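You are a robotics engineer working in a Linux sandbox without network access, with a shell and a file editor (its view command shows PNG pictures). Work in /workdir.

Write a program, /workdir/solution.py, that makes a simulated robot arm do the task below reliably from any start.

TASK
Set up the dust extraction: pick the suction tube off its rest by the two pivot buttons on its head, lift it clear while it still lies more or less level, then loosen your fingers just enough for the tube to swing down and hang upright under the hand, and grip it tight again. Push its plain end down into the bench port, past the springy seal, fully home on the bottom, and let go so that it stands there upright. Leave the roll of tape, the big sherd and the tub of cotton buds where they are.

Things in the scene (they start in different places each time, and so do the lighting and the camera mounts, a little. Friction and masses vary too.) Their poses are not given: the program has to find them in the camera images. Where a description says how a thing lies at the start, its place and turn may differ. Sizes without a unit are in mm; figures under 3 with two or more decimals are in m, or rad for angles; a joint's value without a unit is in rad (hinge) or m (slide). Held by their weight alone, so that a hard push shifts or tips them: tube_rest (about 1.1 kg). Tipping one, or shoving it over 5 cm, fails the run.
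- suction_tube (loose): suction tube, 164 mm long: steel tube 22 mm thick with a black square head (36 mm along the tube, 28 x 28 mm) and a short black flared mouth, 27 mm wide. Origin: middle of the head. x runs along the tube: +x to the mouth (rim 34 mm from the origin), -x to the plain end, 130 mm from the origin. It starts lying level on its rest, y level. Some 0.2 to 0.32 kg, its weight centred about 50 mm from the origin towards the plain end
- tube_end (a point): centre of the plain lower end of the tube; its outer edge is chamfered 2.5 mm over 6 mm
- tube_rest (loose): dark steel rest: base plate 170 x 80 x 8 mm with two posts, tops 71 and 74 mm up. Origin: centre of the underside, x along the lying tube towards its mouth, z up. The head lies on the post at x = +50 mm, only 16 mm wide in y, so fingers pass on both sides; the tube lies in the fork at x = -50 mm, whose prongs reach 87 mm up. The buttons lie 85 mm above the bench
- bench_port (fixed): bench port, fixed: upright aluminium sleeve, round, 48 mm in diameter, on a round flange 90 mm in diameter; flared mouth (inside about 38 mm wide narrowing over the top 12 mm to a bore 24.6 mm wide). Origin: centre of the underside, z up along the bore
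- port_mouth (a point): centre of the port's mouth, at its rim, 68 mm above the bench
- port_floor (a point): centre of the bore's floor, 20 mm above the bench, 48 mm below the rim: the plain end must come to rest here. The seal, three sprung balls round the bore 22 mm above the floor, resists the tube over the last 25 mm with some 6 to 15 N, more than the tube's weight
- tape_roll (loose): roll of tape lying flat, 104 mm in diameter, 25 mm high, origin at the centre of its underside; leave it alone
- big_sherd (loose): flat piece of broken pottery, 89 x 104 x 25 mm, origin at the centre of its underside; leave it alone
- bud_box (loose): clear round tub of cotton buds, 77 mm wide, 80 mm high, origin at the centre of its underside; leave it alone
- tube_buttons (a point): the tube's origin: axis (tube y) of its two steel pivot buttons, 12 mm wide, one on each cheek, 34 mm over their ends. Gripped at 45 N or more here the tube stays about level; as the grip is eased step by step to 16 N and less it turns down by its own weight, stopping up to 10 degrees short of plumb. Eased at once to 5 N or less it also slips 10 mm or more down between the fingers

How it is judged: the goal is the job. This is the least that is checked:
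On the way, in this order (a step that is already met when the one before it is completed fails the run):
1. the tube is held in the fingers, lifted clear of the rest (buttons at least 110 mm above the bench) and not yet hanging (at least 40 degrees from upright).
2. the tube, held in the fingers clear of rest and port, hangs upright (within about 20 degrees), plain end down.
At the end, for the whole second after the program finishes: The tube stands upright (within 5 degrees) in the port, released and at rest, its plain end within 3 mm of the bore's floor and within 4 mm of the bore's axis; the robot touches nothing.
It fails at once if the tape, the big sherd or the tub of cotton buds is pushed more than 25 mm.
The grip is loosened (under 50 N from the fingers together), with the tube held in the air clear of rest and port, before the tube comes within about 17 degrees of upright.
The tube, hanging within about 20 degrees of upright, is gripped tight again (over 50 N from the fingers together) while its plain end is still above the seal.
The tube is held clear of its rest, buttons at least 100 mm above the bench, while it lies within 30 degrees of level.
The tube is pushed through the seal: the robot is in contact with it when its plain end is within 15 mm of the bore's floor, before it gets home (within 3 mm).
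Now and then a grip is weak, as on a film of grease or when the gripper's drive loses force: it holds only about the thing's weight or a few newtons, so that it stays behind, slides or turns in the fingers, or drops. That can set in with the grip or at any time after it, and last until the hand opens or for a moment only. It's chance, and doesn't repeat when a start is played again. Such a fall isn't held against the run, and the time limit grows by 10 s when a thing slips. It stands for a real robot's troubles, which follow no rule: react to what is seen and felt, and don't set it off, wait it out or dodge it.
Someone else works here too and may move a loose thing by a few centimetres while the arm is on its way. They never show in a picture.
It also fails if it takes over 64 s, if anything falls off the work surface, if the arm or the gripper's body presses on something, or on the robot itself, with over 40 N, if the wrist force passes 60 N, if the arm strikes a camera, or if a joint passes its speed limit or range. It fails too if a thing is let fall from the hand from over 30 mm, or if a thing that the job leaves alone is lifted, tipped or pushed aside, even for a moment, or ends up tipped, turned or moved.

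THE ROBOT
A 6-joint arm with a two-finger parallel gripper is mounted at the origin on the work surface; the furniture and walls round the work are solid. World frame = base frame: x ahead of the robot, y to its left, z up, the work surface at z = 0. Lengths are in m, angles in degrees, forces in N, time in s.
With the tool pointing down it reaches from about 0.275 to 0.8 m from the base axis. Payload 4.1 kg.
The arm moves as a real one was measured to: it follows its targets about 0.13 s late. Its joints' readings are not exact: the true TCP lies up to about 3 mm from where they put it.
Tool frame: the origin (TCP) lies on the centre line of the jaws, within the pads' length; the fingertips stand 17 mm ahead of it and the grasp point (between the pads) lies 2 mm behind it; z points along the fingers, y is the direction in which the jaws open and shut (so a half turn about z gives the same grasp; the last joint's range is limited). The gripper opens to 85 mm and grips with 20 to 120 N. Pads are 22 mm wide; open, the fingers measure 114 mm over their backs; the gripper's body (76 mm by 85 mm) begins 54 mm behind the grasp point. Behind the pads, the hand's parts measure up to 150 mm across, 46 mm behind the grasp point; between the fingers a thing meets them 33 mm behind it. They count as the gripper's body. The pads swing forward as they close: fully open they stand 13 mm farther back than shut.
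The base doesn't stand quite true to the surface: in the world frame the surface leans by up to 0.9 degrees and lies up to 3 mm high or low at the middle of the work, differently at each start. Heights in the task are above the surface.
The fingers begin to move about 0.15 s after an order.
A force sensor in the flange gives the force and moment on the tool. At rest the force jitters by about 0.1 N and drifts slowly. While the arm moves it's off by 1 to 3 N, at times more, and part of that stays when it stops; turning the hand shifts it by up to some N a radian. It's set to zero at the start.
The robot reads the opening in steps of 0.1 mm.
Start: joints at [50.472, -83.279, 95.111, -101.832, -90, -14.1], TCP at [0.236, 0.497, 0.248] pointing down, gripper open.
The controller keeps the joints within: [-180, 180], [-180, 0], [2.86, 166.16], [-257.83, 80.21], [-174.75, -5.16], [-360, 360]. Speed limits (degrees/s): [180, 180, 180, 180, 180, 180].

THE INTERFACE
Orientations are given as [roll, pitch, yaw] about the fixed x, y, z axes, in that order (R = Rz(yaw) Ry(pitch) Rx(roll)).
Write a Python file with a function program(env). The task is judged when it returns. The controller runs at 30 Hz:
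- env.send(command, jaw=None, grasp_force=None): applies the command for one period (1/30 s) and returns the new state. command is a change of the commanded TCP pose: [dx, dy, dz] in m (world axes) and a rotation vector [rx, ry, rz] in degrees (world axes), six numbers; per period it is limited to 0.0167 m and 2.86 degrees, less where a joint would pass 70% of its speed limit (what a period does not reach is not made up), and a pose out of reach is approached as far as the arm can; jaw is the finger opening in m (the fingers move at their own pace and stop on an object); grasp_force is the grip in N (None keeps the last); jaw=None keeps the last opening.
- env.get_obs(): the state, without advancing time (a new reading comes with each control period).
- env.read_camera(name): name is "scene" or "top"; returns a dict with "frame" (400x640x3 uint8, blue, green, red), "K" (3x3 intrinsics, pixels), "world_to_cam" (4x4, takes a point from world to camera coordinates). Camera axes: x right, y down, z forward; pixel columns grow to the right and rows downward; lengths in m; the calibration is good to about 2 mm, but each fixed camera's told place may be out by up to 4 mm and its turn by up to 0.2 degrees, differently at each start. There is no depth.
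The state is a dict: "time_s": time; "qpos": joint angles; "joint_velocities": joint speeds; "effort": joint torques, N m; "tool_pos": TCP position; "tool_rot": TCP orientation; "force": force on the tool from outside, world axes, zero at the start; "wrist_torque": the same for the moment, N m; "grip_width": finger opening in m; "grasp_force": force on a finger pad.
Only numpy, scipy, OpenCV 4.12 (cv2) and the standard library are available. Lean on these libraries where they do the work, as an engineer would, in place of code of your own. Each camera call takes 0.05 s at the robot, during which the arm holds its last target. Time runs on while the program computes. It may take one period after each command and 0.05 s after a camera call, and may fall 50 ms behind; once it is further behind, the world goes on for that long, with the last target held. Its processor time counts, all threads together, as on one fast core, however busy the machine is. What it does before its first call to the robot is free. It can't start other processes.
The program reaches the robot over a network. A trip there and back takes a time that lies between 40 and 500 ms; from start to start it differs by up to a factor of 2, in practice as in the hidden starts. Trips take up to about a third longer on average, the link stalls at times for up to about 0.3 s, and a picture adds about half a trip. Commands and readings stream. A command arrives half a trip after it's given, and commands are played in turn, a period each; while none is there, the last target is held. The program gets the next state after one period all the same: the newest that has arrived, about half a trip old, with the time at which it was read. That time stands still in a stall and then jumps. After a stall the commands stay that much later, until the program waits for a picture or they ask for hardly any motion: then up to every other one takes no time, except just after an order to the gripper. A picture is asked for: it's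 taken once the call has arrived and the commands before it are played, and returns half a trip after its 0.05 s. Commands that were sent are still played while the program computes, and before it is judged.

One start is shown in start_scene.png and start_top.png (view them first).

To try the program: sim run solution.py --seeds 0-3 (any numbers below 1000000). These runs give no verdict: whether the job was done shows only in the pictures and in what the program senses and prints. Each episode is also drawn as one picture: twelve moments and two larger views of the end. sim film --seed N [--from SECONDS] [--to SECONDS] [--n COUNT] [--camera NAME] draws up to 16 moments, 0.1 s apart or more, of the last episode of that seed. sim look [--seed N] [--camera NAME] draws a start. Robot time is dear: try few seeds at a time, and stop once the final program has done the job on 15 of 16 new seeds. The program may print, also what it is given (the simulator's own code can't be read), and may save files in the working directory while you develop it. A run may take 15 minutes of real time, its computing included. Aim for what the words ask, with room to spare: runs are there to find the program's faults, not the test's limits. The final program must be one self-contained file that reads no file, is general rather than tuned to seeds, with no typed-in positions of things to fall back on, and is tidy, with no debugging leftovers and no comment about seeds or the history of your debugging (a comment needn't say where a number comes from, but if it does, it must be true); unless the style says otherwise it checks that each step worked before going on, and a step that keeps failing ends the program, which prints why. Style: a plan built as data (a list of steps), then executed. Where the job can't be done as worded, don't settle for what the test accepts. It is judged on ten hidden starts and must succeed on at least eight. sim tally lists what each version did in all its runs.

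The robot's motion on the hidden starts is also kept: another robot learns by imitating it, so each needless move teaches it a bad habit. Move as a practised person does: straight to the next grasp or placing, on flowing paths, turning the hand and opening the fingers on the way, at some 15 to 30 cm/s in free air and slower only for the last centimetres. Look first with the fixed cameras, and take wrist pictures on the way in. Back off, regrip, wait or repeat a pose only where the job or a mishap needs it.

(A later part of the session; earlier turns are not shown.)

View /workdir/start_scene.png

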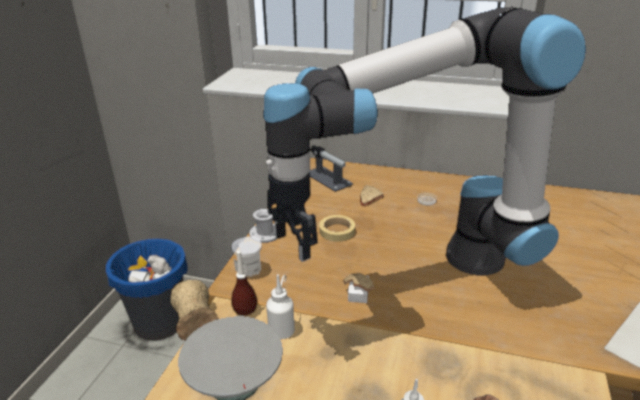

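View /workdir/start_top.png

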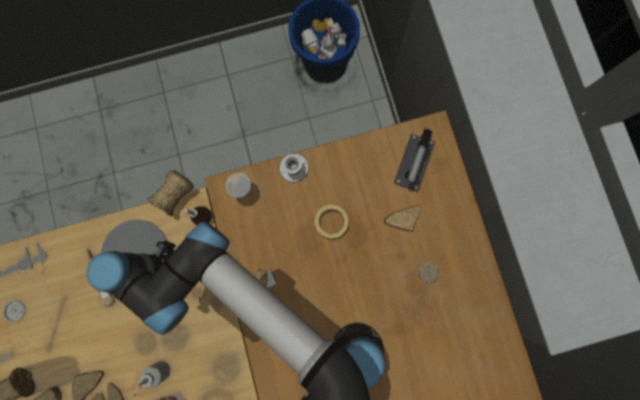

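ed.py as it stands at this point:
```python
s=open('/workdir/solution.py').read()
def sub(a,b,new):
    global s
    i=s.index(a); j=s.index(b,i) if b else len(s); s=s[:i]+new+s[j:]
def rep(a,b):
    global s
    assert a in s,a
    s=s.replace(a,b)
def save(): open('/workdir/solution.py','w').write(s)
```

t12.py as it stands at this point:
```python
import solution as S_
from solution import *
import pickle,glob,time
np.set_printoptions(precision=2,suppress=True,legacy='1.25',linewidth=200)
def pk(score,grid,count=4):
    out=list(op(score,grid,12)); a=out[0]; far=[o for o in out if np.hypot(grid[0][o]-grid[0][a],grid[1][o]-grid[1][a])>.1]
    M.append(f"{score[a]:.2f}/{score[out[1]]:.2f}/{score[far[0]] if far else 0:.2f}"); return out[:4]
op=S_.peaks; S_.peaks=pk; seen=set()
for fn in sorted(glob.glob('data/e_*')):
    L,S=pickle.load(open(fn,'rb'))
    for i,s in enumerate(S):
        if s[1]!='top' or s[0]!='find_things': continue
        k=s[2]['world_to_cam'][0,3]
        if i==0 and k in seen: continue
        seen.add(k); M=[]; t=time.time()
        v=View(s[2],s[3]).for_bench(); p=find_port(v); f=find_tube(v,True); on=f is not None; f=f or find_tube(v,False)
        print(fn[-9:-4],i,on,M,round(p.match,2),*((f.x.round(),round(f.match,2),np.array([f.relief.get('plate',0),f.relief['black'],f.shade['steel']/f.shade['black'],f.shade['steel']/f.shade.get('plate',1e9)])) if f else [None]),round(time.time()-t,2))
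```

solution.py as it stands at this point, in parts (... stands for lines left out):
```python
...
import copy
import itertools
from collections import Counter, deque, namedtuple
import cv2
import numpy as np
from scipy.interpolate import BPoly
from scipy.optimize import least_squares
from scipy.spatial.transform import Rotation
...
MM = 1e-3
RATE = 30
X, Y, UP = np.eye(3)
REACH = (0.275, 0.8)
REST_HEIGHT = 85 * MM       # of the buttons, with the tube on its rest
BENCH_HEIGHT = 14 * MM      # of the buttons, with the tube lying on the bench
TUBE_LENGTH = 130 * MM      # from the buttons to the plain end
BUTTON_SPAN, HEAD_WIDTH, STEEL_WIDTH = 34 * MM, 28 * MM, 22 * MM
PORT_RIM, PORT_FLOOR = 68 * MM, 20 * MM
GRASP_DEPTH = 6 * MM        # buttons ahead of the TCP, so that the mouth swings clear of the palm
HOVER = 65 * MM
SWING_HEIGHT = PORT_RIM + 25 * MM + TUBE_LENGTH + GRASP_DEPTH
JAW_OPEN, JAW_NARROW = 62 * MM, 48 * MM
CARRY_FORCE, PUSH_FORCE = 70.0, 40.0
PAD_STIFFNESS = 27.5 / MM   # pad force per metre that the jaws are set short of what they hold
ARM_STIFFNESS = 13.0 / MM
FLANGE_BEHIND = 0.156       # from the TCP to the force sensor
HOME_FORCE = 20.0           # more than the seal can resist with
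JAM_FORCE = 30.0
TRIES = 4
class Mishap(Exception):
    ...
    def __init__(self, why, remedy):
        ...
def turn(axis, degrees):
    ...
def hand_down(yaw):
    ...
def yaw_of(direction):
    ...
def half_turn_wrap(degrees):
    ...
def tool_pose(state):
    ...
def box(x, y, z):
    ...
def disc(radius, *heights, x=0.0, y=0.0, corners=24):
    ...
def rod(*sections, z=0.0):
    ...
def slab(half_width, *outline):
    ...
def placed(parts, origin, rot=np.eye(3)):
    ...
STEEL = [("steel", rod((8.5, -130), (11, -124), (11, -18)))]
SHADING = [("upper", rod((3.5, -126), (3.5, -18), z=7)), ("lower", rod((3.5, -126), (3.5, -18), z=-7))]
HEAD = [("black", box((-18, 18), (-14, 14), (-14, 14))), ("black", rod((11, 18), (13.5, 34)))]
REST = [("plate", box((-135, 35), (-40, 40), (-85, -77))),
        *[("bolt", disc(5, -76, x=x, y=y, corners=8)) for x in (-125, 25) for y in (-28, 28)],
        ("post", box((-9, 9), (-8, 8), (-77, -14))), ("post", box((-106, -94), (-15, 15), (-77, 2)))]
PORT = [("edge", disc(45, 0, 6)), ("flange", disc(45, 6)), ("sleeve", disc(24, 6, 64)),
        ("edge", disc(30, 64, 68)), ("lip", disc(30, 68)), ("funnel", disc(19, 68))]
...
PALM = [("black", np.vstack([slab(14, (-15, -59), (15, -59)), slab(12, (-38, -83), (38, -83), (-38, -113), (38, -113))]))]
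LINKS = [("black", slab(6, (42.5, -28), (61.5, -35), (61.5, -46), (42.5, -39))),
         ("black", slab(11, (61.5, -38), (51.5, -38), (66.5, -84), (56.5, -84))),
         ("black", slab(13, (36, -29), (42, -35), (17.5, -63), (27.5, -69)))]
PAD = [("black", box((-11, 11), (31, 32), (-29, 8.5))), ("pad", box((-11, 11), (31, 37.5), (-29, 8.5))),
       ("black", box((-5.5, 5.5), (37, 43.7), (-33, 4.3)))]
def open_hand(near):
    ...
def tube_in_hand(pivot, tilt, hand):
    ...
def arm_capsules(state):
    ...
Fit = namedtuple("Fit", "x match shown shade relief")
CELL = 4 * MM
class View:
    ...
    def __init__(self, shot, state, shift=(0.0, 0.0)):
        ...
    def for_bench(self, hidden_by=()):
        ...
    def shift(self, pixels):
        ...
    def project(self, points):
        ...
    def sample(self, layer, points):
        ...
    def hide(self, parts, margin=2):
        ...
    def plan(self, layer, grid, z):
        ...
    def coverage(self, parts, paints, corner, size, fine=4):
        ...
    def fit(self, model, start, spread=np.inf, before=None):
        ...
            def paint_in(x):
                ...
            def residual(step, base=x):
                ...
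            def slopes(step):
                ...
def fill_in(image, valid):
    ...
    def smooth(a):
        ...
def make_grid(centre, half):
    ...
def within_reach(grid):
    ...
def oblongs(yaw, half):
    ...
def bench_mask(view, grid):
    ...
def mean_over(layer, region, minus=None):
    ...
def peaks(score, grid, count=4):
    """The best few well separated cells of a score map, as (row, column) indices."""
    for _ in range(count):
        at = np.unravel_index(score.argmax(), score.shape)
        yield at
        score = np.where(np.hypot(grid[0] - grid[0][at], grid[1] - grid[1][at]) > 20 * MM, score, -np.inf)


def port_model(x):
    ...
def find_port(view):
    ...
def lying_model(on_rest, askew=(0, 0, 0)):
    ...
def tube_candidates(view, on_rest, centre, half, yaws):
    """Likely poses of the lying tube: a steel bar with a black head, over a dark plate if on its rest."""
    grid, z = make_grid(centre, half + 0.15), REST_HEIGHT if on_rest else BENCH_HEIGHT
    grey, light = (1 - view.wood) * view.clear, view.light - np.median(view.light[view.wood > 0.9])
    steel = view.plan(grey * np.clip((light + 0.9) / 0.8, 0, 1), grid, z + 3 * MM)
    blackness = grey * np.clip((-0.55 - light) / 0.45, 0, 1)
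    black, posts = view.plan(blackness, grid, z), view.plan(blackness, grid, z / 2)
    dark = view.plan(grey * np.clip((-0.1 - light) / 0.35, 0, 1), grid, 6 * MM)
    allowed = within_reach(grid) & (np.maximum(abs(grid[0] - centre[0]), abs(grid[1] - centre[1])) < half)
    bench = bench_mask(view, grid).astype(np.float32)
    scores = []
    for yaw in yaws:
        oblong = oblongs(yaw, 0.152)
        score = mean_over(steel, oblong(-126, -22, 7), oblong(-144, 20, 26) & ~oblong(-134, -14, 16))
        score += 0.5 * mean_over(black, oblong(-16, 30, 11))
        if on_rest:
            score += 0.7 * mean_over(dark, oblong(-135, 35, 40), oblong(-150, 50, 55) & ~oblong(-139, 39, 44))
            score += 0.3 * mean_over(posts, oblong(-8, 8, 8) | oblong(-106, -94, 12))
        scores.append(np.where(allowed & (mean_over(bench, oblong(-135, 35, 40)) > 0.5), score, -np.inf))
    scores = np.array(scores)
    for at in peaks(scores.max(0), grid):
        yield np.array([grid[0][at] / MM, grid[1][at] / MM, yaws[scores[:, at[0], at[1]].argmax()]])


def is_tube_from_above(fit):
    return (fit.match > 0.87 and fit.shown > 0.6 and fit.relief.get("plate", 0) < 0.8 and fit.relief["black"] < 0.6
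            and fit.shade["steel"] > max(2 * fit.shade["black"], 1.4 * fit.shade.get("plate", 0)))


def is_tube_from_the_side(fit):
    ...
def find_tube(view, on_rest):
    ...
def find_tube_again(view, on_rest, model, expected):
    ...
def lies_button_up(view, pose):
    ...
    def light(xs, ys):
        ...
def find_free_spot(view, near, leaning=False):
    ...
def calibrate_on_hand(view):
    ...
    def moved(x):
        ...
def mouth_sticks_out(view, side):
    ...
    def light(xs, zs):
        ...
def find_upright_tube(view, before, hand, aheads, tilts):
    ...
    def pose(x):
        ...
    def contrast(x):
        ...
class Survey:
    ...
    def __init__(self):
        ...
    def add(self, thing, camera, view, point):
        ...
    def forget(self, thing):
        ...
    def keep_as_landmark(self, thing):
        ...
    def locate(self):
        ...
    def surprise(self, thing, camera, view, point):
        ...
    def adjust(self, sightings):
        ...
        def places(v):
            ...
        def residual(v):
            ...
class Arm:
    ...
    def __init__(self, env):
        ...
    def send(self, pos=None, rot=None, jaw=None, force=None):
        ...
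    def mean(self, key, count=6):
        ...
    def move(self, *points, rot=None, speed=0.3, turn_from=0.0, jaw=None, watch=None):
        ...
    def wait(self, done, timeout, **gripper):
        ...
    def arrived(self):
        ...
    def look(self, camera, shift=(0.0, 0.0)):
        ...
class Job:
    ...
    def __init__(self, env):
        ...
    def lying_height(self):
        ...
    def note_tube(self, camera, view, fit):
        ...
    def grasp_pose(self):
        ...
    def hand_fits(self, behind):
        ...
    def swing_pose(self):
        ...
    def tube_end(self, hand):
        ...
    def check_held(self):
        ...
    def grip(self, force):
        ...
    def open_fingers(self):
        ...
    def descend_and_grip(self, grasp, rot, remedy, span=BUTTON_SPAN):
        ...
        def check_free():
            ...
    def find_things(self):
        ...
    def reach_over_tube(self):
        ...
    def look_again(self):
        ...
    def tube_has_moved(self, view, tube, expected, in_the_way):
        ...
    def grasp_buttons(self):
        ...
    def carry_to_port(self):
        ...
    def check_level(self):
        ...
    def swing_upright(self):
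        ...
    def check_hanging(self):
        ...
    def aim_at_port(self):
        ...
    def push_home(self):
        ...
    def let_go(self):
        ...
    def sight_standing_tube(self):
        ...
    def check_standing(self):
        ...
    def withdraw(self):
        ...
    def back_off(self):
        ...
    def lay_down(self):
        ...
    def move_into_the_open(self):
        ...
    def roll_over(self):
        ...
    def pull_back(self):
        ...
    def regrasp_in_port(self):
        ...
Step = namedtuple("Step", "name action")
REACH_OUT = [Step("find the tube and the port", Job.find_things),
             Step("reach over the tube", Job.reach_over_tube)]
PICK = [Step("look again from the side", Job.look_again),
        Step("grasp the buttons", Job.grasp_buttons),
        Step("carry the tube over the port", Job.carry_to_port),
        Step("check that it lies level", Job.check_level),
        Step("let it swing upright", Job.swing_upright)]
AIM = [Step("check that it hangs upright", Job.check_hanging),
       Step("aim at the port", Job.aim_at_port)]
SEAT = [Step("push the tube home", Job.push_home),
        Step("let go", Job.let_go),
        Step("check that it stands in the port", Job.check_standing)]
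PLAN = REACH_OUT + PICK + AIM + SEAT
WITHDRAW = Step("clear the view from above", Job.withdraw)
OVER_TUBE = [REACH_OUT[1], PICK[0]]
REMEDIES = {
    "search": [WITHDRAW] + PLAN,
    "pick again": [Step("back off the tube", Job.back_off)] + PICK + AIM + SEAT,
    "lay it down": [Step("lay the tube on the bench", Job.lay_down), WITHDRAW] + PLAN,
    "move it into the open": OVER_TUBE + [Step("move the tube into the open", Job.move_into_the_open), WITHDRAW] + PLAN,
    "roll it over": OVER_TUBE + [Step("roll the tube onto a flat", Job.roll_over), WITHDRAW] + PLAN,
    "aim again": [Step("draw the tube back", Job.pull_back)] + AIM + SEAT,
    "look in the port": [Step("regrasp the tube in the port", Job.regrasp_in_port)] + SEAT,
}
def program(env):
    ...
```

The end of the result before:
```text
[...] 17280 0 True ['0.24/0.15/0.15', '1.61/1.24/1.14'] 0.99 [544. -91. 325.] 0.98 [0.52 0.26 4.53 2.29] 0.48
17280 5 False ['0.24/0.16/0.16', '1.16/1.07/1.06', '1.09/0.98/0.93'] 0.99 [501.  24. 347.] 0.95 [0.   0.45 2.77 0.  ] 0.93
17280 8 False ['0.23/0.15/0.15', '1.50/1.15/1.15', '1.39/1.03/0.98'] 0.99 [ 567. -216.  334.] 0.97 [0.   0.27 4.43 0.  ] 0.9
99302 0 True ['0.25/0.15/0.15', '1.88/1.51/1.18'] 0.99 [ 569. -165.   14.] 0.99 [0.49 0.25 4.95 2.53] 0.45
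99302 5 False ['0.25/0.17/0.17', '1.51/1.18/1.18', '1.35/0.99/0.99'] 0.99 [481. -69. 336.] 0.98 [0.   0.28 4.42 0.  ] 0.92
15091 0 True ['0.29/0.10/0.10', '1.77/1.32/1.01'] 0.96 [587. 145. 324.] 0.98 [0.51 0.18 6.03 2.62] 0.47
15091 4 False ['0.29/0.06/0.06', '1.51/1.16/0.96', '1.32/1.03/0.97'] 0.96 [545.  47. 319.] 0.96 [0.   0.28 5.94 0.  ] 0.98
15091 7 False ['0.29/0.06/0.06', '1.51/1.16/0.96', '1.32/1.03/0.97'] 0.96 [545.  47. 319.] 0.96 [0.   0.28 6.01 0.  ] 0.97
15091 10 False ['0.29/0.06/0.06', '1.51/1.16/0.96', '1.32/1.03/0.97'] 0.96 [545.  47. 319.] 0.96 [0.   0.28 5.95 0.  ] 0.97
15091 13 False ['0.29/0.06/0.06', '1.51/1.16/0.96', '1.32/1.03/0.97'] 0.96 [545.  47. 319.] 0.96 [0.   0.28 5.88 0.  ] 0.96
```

```bash
cd /workdir; python3 - <<'E'
from ed import *
rep("    bench = bench_mask(view, grid).astype(np.float32)\n","    grey_on_bench = view.plan(grey, grid, 8 * MM) * bench_mask(view, grid)\n")
rep('''        scores.append(np.where(allowed & (mean_over(bench, oblong(-135, 35, 40)) > 0.5), score, -np.inf))''','''        footing = mean_over(grey_on_bench, oblong(-135, 35, 40) if on_rest else oblong(-126, 30, 8))
        scores.append(np.where(allowed & (footing > 0.4), score, -np.inf))''')
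rep('''max(2 * fit.shade["black"], 1.4 *''','''max(1.8 * fit.shade["black"], 1.3 *''')
rep('''        at = np.unravel_index(score.argmax(), score.shape)
        yield at''','''        at = np.unravel_index(score.argmax(), score.shape)
        if score[at] == -np.inf:
            return
        yield at''')
save()
E
sed -i 's/a=out\[0\];/a=(out or [(0,0)])[0];/; s/{score\[out\[1\]\]:.2f}\///' t12.py; OMP_NUM_THREADS=1 python3 t12.py | cut -c1-100 | awk 'NR%2'; OMP_NUM_THREADS=1 python3 t9b.py | grep -v fit | grep -e BAD -e nan
mk(){ (cat solution.py wrap.py; echo "FT=$2"; cat fault.py) > $1.py; }
mk fA "('carry_to_port',30,.045,9)"; sim run fA.py --seeds 18-21 | grep -v -e printed -e 'DBG port' -e 'DBG early' -e misfit -e onset -e places -e 'DBG hand' -e mouth -e drawn -e 'DBG fit'
```

```text
11793 0 True ['0.30/0.10', '1.88/1.27'] 0.99 [ 656. -209.   17.] 0.98 [0.43 0.38 4.03 2.77] 0.58
40126 0 True ['0.30/0.13', '1.81/1.05'] 0.97 [555.  23. 297.] 0.99 [0.4  0.25 4.97 3.04] 0.54
27128 0 True ['0.24/0.12', '1.82/1.20'] 0.99 [ 530. -248.  324.] 0.98 [0.4  0.29 3.8  2.65] 0.55
48336 0 True ['0.29/0.08', '1.24/0.87'] 0.99 [588. 130. 348.] 0.99 [0.56 0.39 3.15 2.12] 0.53
75786 0 True ['0.26/0.07', '1.70/1.07'] 0.99 [572. 240.  26.] 0.99 [0.45 0.28 4.39 2.76] 0.55
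03319 0 True ['0.30/0.15', '1.82/1.23'] 0.98 [ 542. -194.   -4.] 0.99 [0.45 0.28 4.3  2.57] 0.51
29489 0 True ['0.22/0.13', '1.10/0.75'] 0.99 [586.   5. 333.] 0.99 [0.6  0.41 3.04 2.07] 0.56
97127 0 True ['0.30/0.12', '1.91/1.14'] 0.98 [562. -30.  24.] 0.99 [0.43 0.29 4.47 2.7 ] 0.58
97127 6 True ['0.30/0.12', '1.91/1.14'] 0.98 [563. -30.  24.] 0.99 [0.43 0.29 4.42 2.69] 0.58
92254 0 True ['0.30/0.08', '1.36/0.97'] 0.97 [598. 110. 348.] 0.99 [0.51 0.34 2.85 2.14] 0.54
87449 3 False ['0.28/0.18', '1.38/0.85', '1.17/0.98'] 0.97 [520.  91.  33.] 0.96 [0.   0.37 2.94 0. 
87449 9 False ['0.29/0.18', '1.38/0.85', '1.12/0.98'] 0.97 [522.  87.  31.] 0.96 [0.   0.38 2.95 0. 
38212 3 False ['0.30/0.18', '1.38/0.85', '1.33/0.99'] 0.98 [537.  57.  24.] 0.97 [0.   0.29 3.92 0. 
27554 5 False ['0.26/0.11', '0.94/0.62', '1.04/0.95'] 0.98 [507.   7. 342.] 0.96 [0.   0.43 2.73 0. 
95156 4 True ['0.29/0.07', '1.27/0.89'] 0.95 [593. 147. 322.] 0.99 [0.6  0.34 2.74 1.74] 0.56
55767 0 True ['0.29/0.14', '1.59/0.93'] 0.97 [ 560. -216.    1.] 0.97 [0.61 0.34 3.8  2.3 ] 0.55
55767 6 False ['0.29/0.09', '0.94/0.76', '1.11/0.94'] 0.97 [ 191. -365.  315.] 0.91 [0.   0.5  3.19 
17280 5 False ['0.24/0.16', '0.90/0.62', '1.09/0.93'] 0.99 [501.  24. 347.] 0.95 [0.   0.45 2.77 0. 
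99302 0 True ['0.25/0.15', '1.88/1.10'] 0.99 [ 569. -165.   14.] 0.99 [0.49 0.25 4.95 2.53] 0.48
15091 0 True ['0.29/0.10', '1.77/1.01'] 0.96 [587. 145. 324.] 0.98 [0.51 0.18 6.03 2.62] 0.49
15091 7 False ['0.29/0.06', '1.04/0.81', '1.32/0.97'] 0.96 [545.  47. 319.] 0.96 [0.   0.28 6.01 0. 
15091 13 False ['0.29/0.06', '1.03/0.80', '1.32/0.97'] 0.96 [545.  47. 319.] 0.96 [0.   0.28 5.88 0.
   BAD [-10.6  18.4   0. ] []
    [nan nan nan]! [ 4.8 -5.   1.7] [nan nan nan]! [nan nan nan]!
seed 18: stopped at 64.00 s: out of time (64.0 s, 3.87 s of it while the program computed)
  peaks (forces smoothed over 0.04 s; joint_speed as a share of its limit): {'wrist_N': 6.11, 'joint_speed': 0.7}
    DBG top True <[584.7 -96.9 340.1] m0.99 s1.00 pl23/0.53 st50/1.13 bl10/0.23>
    FAULT
    Could not check that it lies level: the tube slipped out of the hand.
    DBG upright <[-6.8 49.7  2.9] m0.89 s0.32 st0/0.00 bl96/1.31> 0.74294704
    Could not regrasp the tube in the port: the tube does not stand in the port.
    DBG top False <[507.3   6.4 339.2] m0.97 s1.00 st50/1.20 bl18/0.40>
    Could not find the tube and the port: it lies too near the port or the rest for the hand.
    The tube has been moved; following it.
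    DBG top False <[ 463.7 -195.7  170.4] m0.97 s1.00 st47/1.11 bl12/0.29>
    DBG button 1.1321709
    Could not find the tube and the port: it has rolled onto a button.
    LOG 1799215778577411622
seed 19: stopped at 42.57 s: the arm or the gripper's body pressed on something with over 40 N (42.57 s, 3.61 s of it while the program computed)
  peaks (forces smoothed over 0.04 s; joint_speed as a share of its limit): {'wrist_N': 59.2, 'joint_speed': 0.58}
    DBG top True <[543.6 -90.9 325.3] m0.98 s1.00 pl23/0.52 st52/1.19 bl11/0.26>
    FAULT
    Could not check that it lies level: the tube slipped out of the hand.
    DBG upright <[-22.9   5.5  15.2] m0.65 s0.59 st106/1.41 bl134/1.01> 2.5551758
    Could not regrasp the tube in the port: the tube does not stand in the port.
    DBG top False <[503.7  20.3 343.9] m0.95 s1.00 st53/1.31 bl20/0.47>
    Could not find the tube and the port: it lies too near the port or the rest for the hand.
    DBG top False <[499.7  22.7 344. ] m0.95 s1.00 st54/1.31 bl20/0.48>
    Could not find the tube and the port: it lies too near the port or the rest for the hand.
    LOG 1799215777906108052
seed 20: ran (60.68 s, 5.62 s of it while the program computed)
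  peaks (forces smoothed over 0.04 s; joint_speed as a share of its limit): {'wrist_N': 14.22, 'joint_speed': 0.46}
    DBG top True <[ 559.9 -216.4    1.3] m0.97 s1.00 pl21/0.61 st48/1.30 bl13/0.34>
    FAULT
    Could not carry the tube over the port: the tube slipped out of the hand.
    DBG top False <[490.6  29.8  35. ] m0.93 s1.00 st51/1.47 bl14/0.44>
    DBG button 1.224066
    Could not find the tube and the port: it has rolled onto a button.
    DBG top False <[ 581.8 -102.6    0.3] m0.91 s1.00 st52/1.86 bl14/0.47>
    DBG button 1.1522541
    Could not find the tube and the port: it has rolled onto a button.
    DBG top False <[572.2 -14.5  13.9] m0.93 s1.00 st52/1.78 bl14/0.48>
    DBG button 1.185777
    Could not find the tube and the port: it has rolled onto a button.
    DBG top False <[577.4  70.3  14.2] m0.93 s1.00 st53/1.81 bl14/0.51>
    DBG button 1.1639841
    Could not find the tube and the port: it has rolled onto a button.
    Giving up.
    LOG 1799215778704537163
seed 21: ran (29.37 s, 2.13 s of it while the program computed)
  peaks (forces smoothed over 0.04 s; joint_speed as a share of its limit): {'wrist_N': 25.22, 'joint_speed': 0.59}
    DBG top True <[592.7 147.4 322.3] m0.99 s1.00 pl27/0.60 st47/1.05 bl17/0.34>
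    FAULT
    Could not check that it lies level: the tube slipped out of the hand.
    DBG upright <[ 2.9  5.9 -4.9] m0.03 s0.57 st175/1.04 bl89/0.97> 0.4722222
    Could not regrasp the tube in the port: the tube does not stand in the port.
    DBG top False <[456.4  22.9 122.8] m0.98 s1.00 st46/1.02 bl14/0.32>
    DBG button 0.037917137
    DBG upright <[-2.9  7.3  3.3] m0.98 s0.50 st89/0.73 bl-13/-0.15> 7.320041
    DBG home 0.0015620323916469697 21.9478612894747 [0.0002 0.0002 0.0216]
    DBG upright <[ 0.9  3.6 -1.3] m0.95 s0.58 st83/0.51 bl37/0.41> 79.16813
    The tube stands in the port.
    LOG 1799215758555038831
4 run
```

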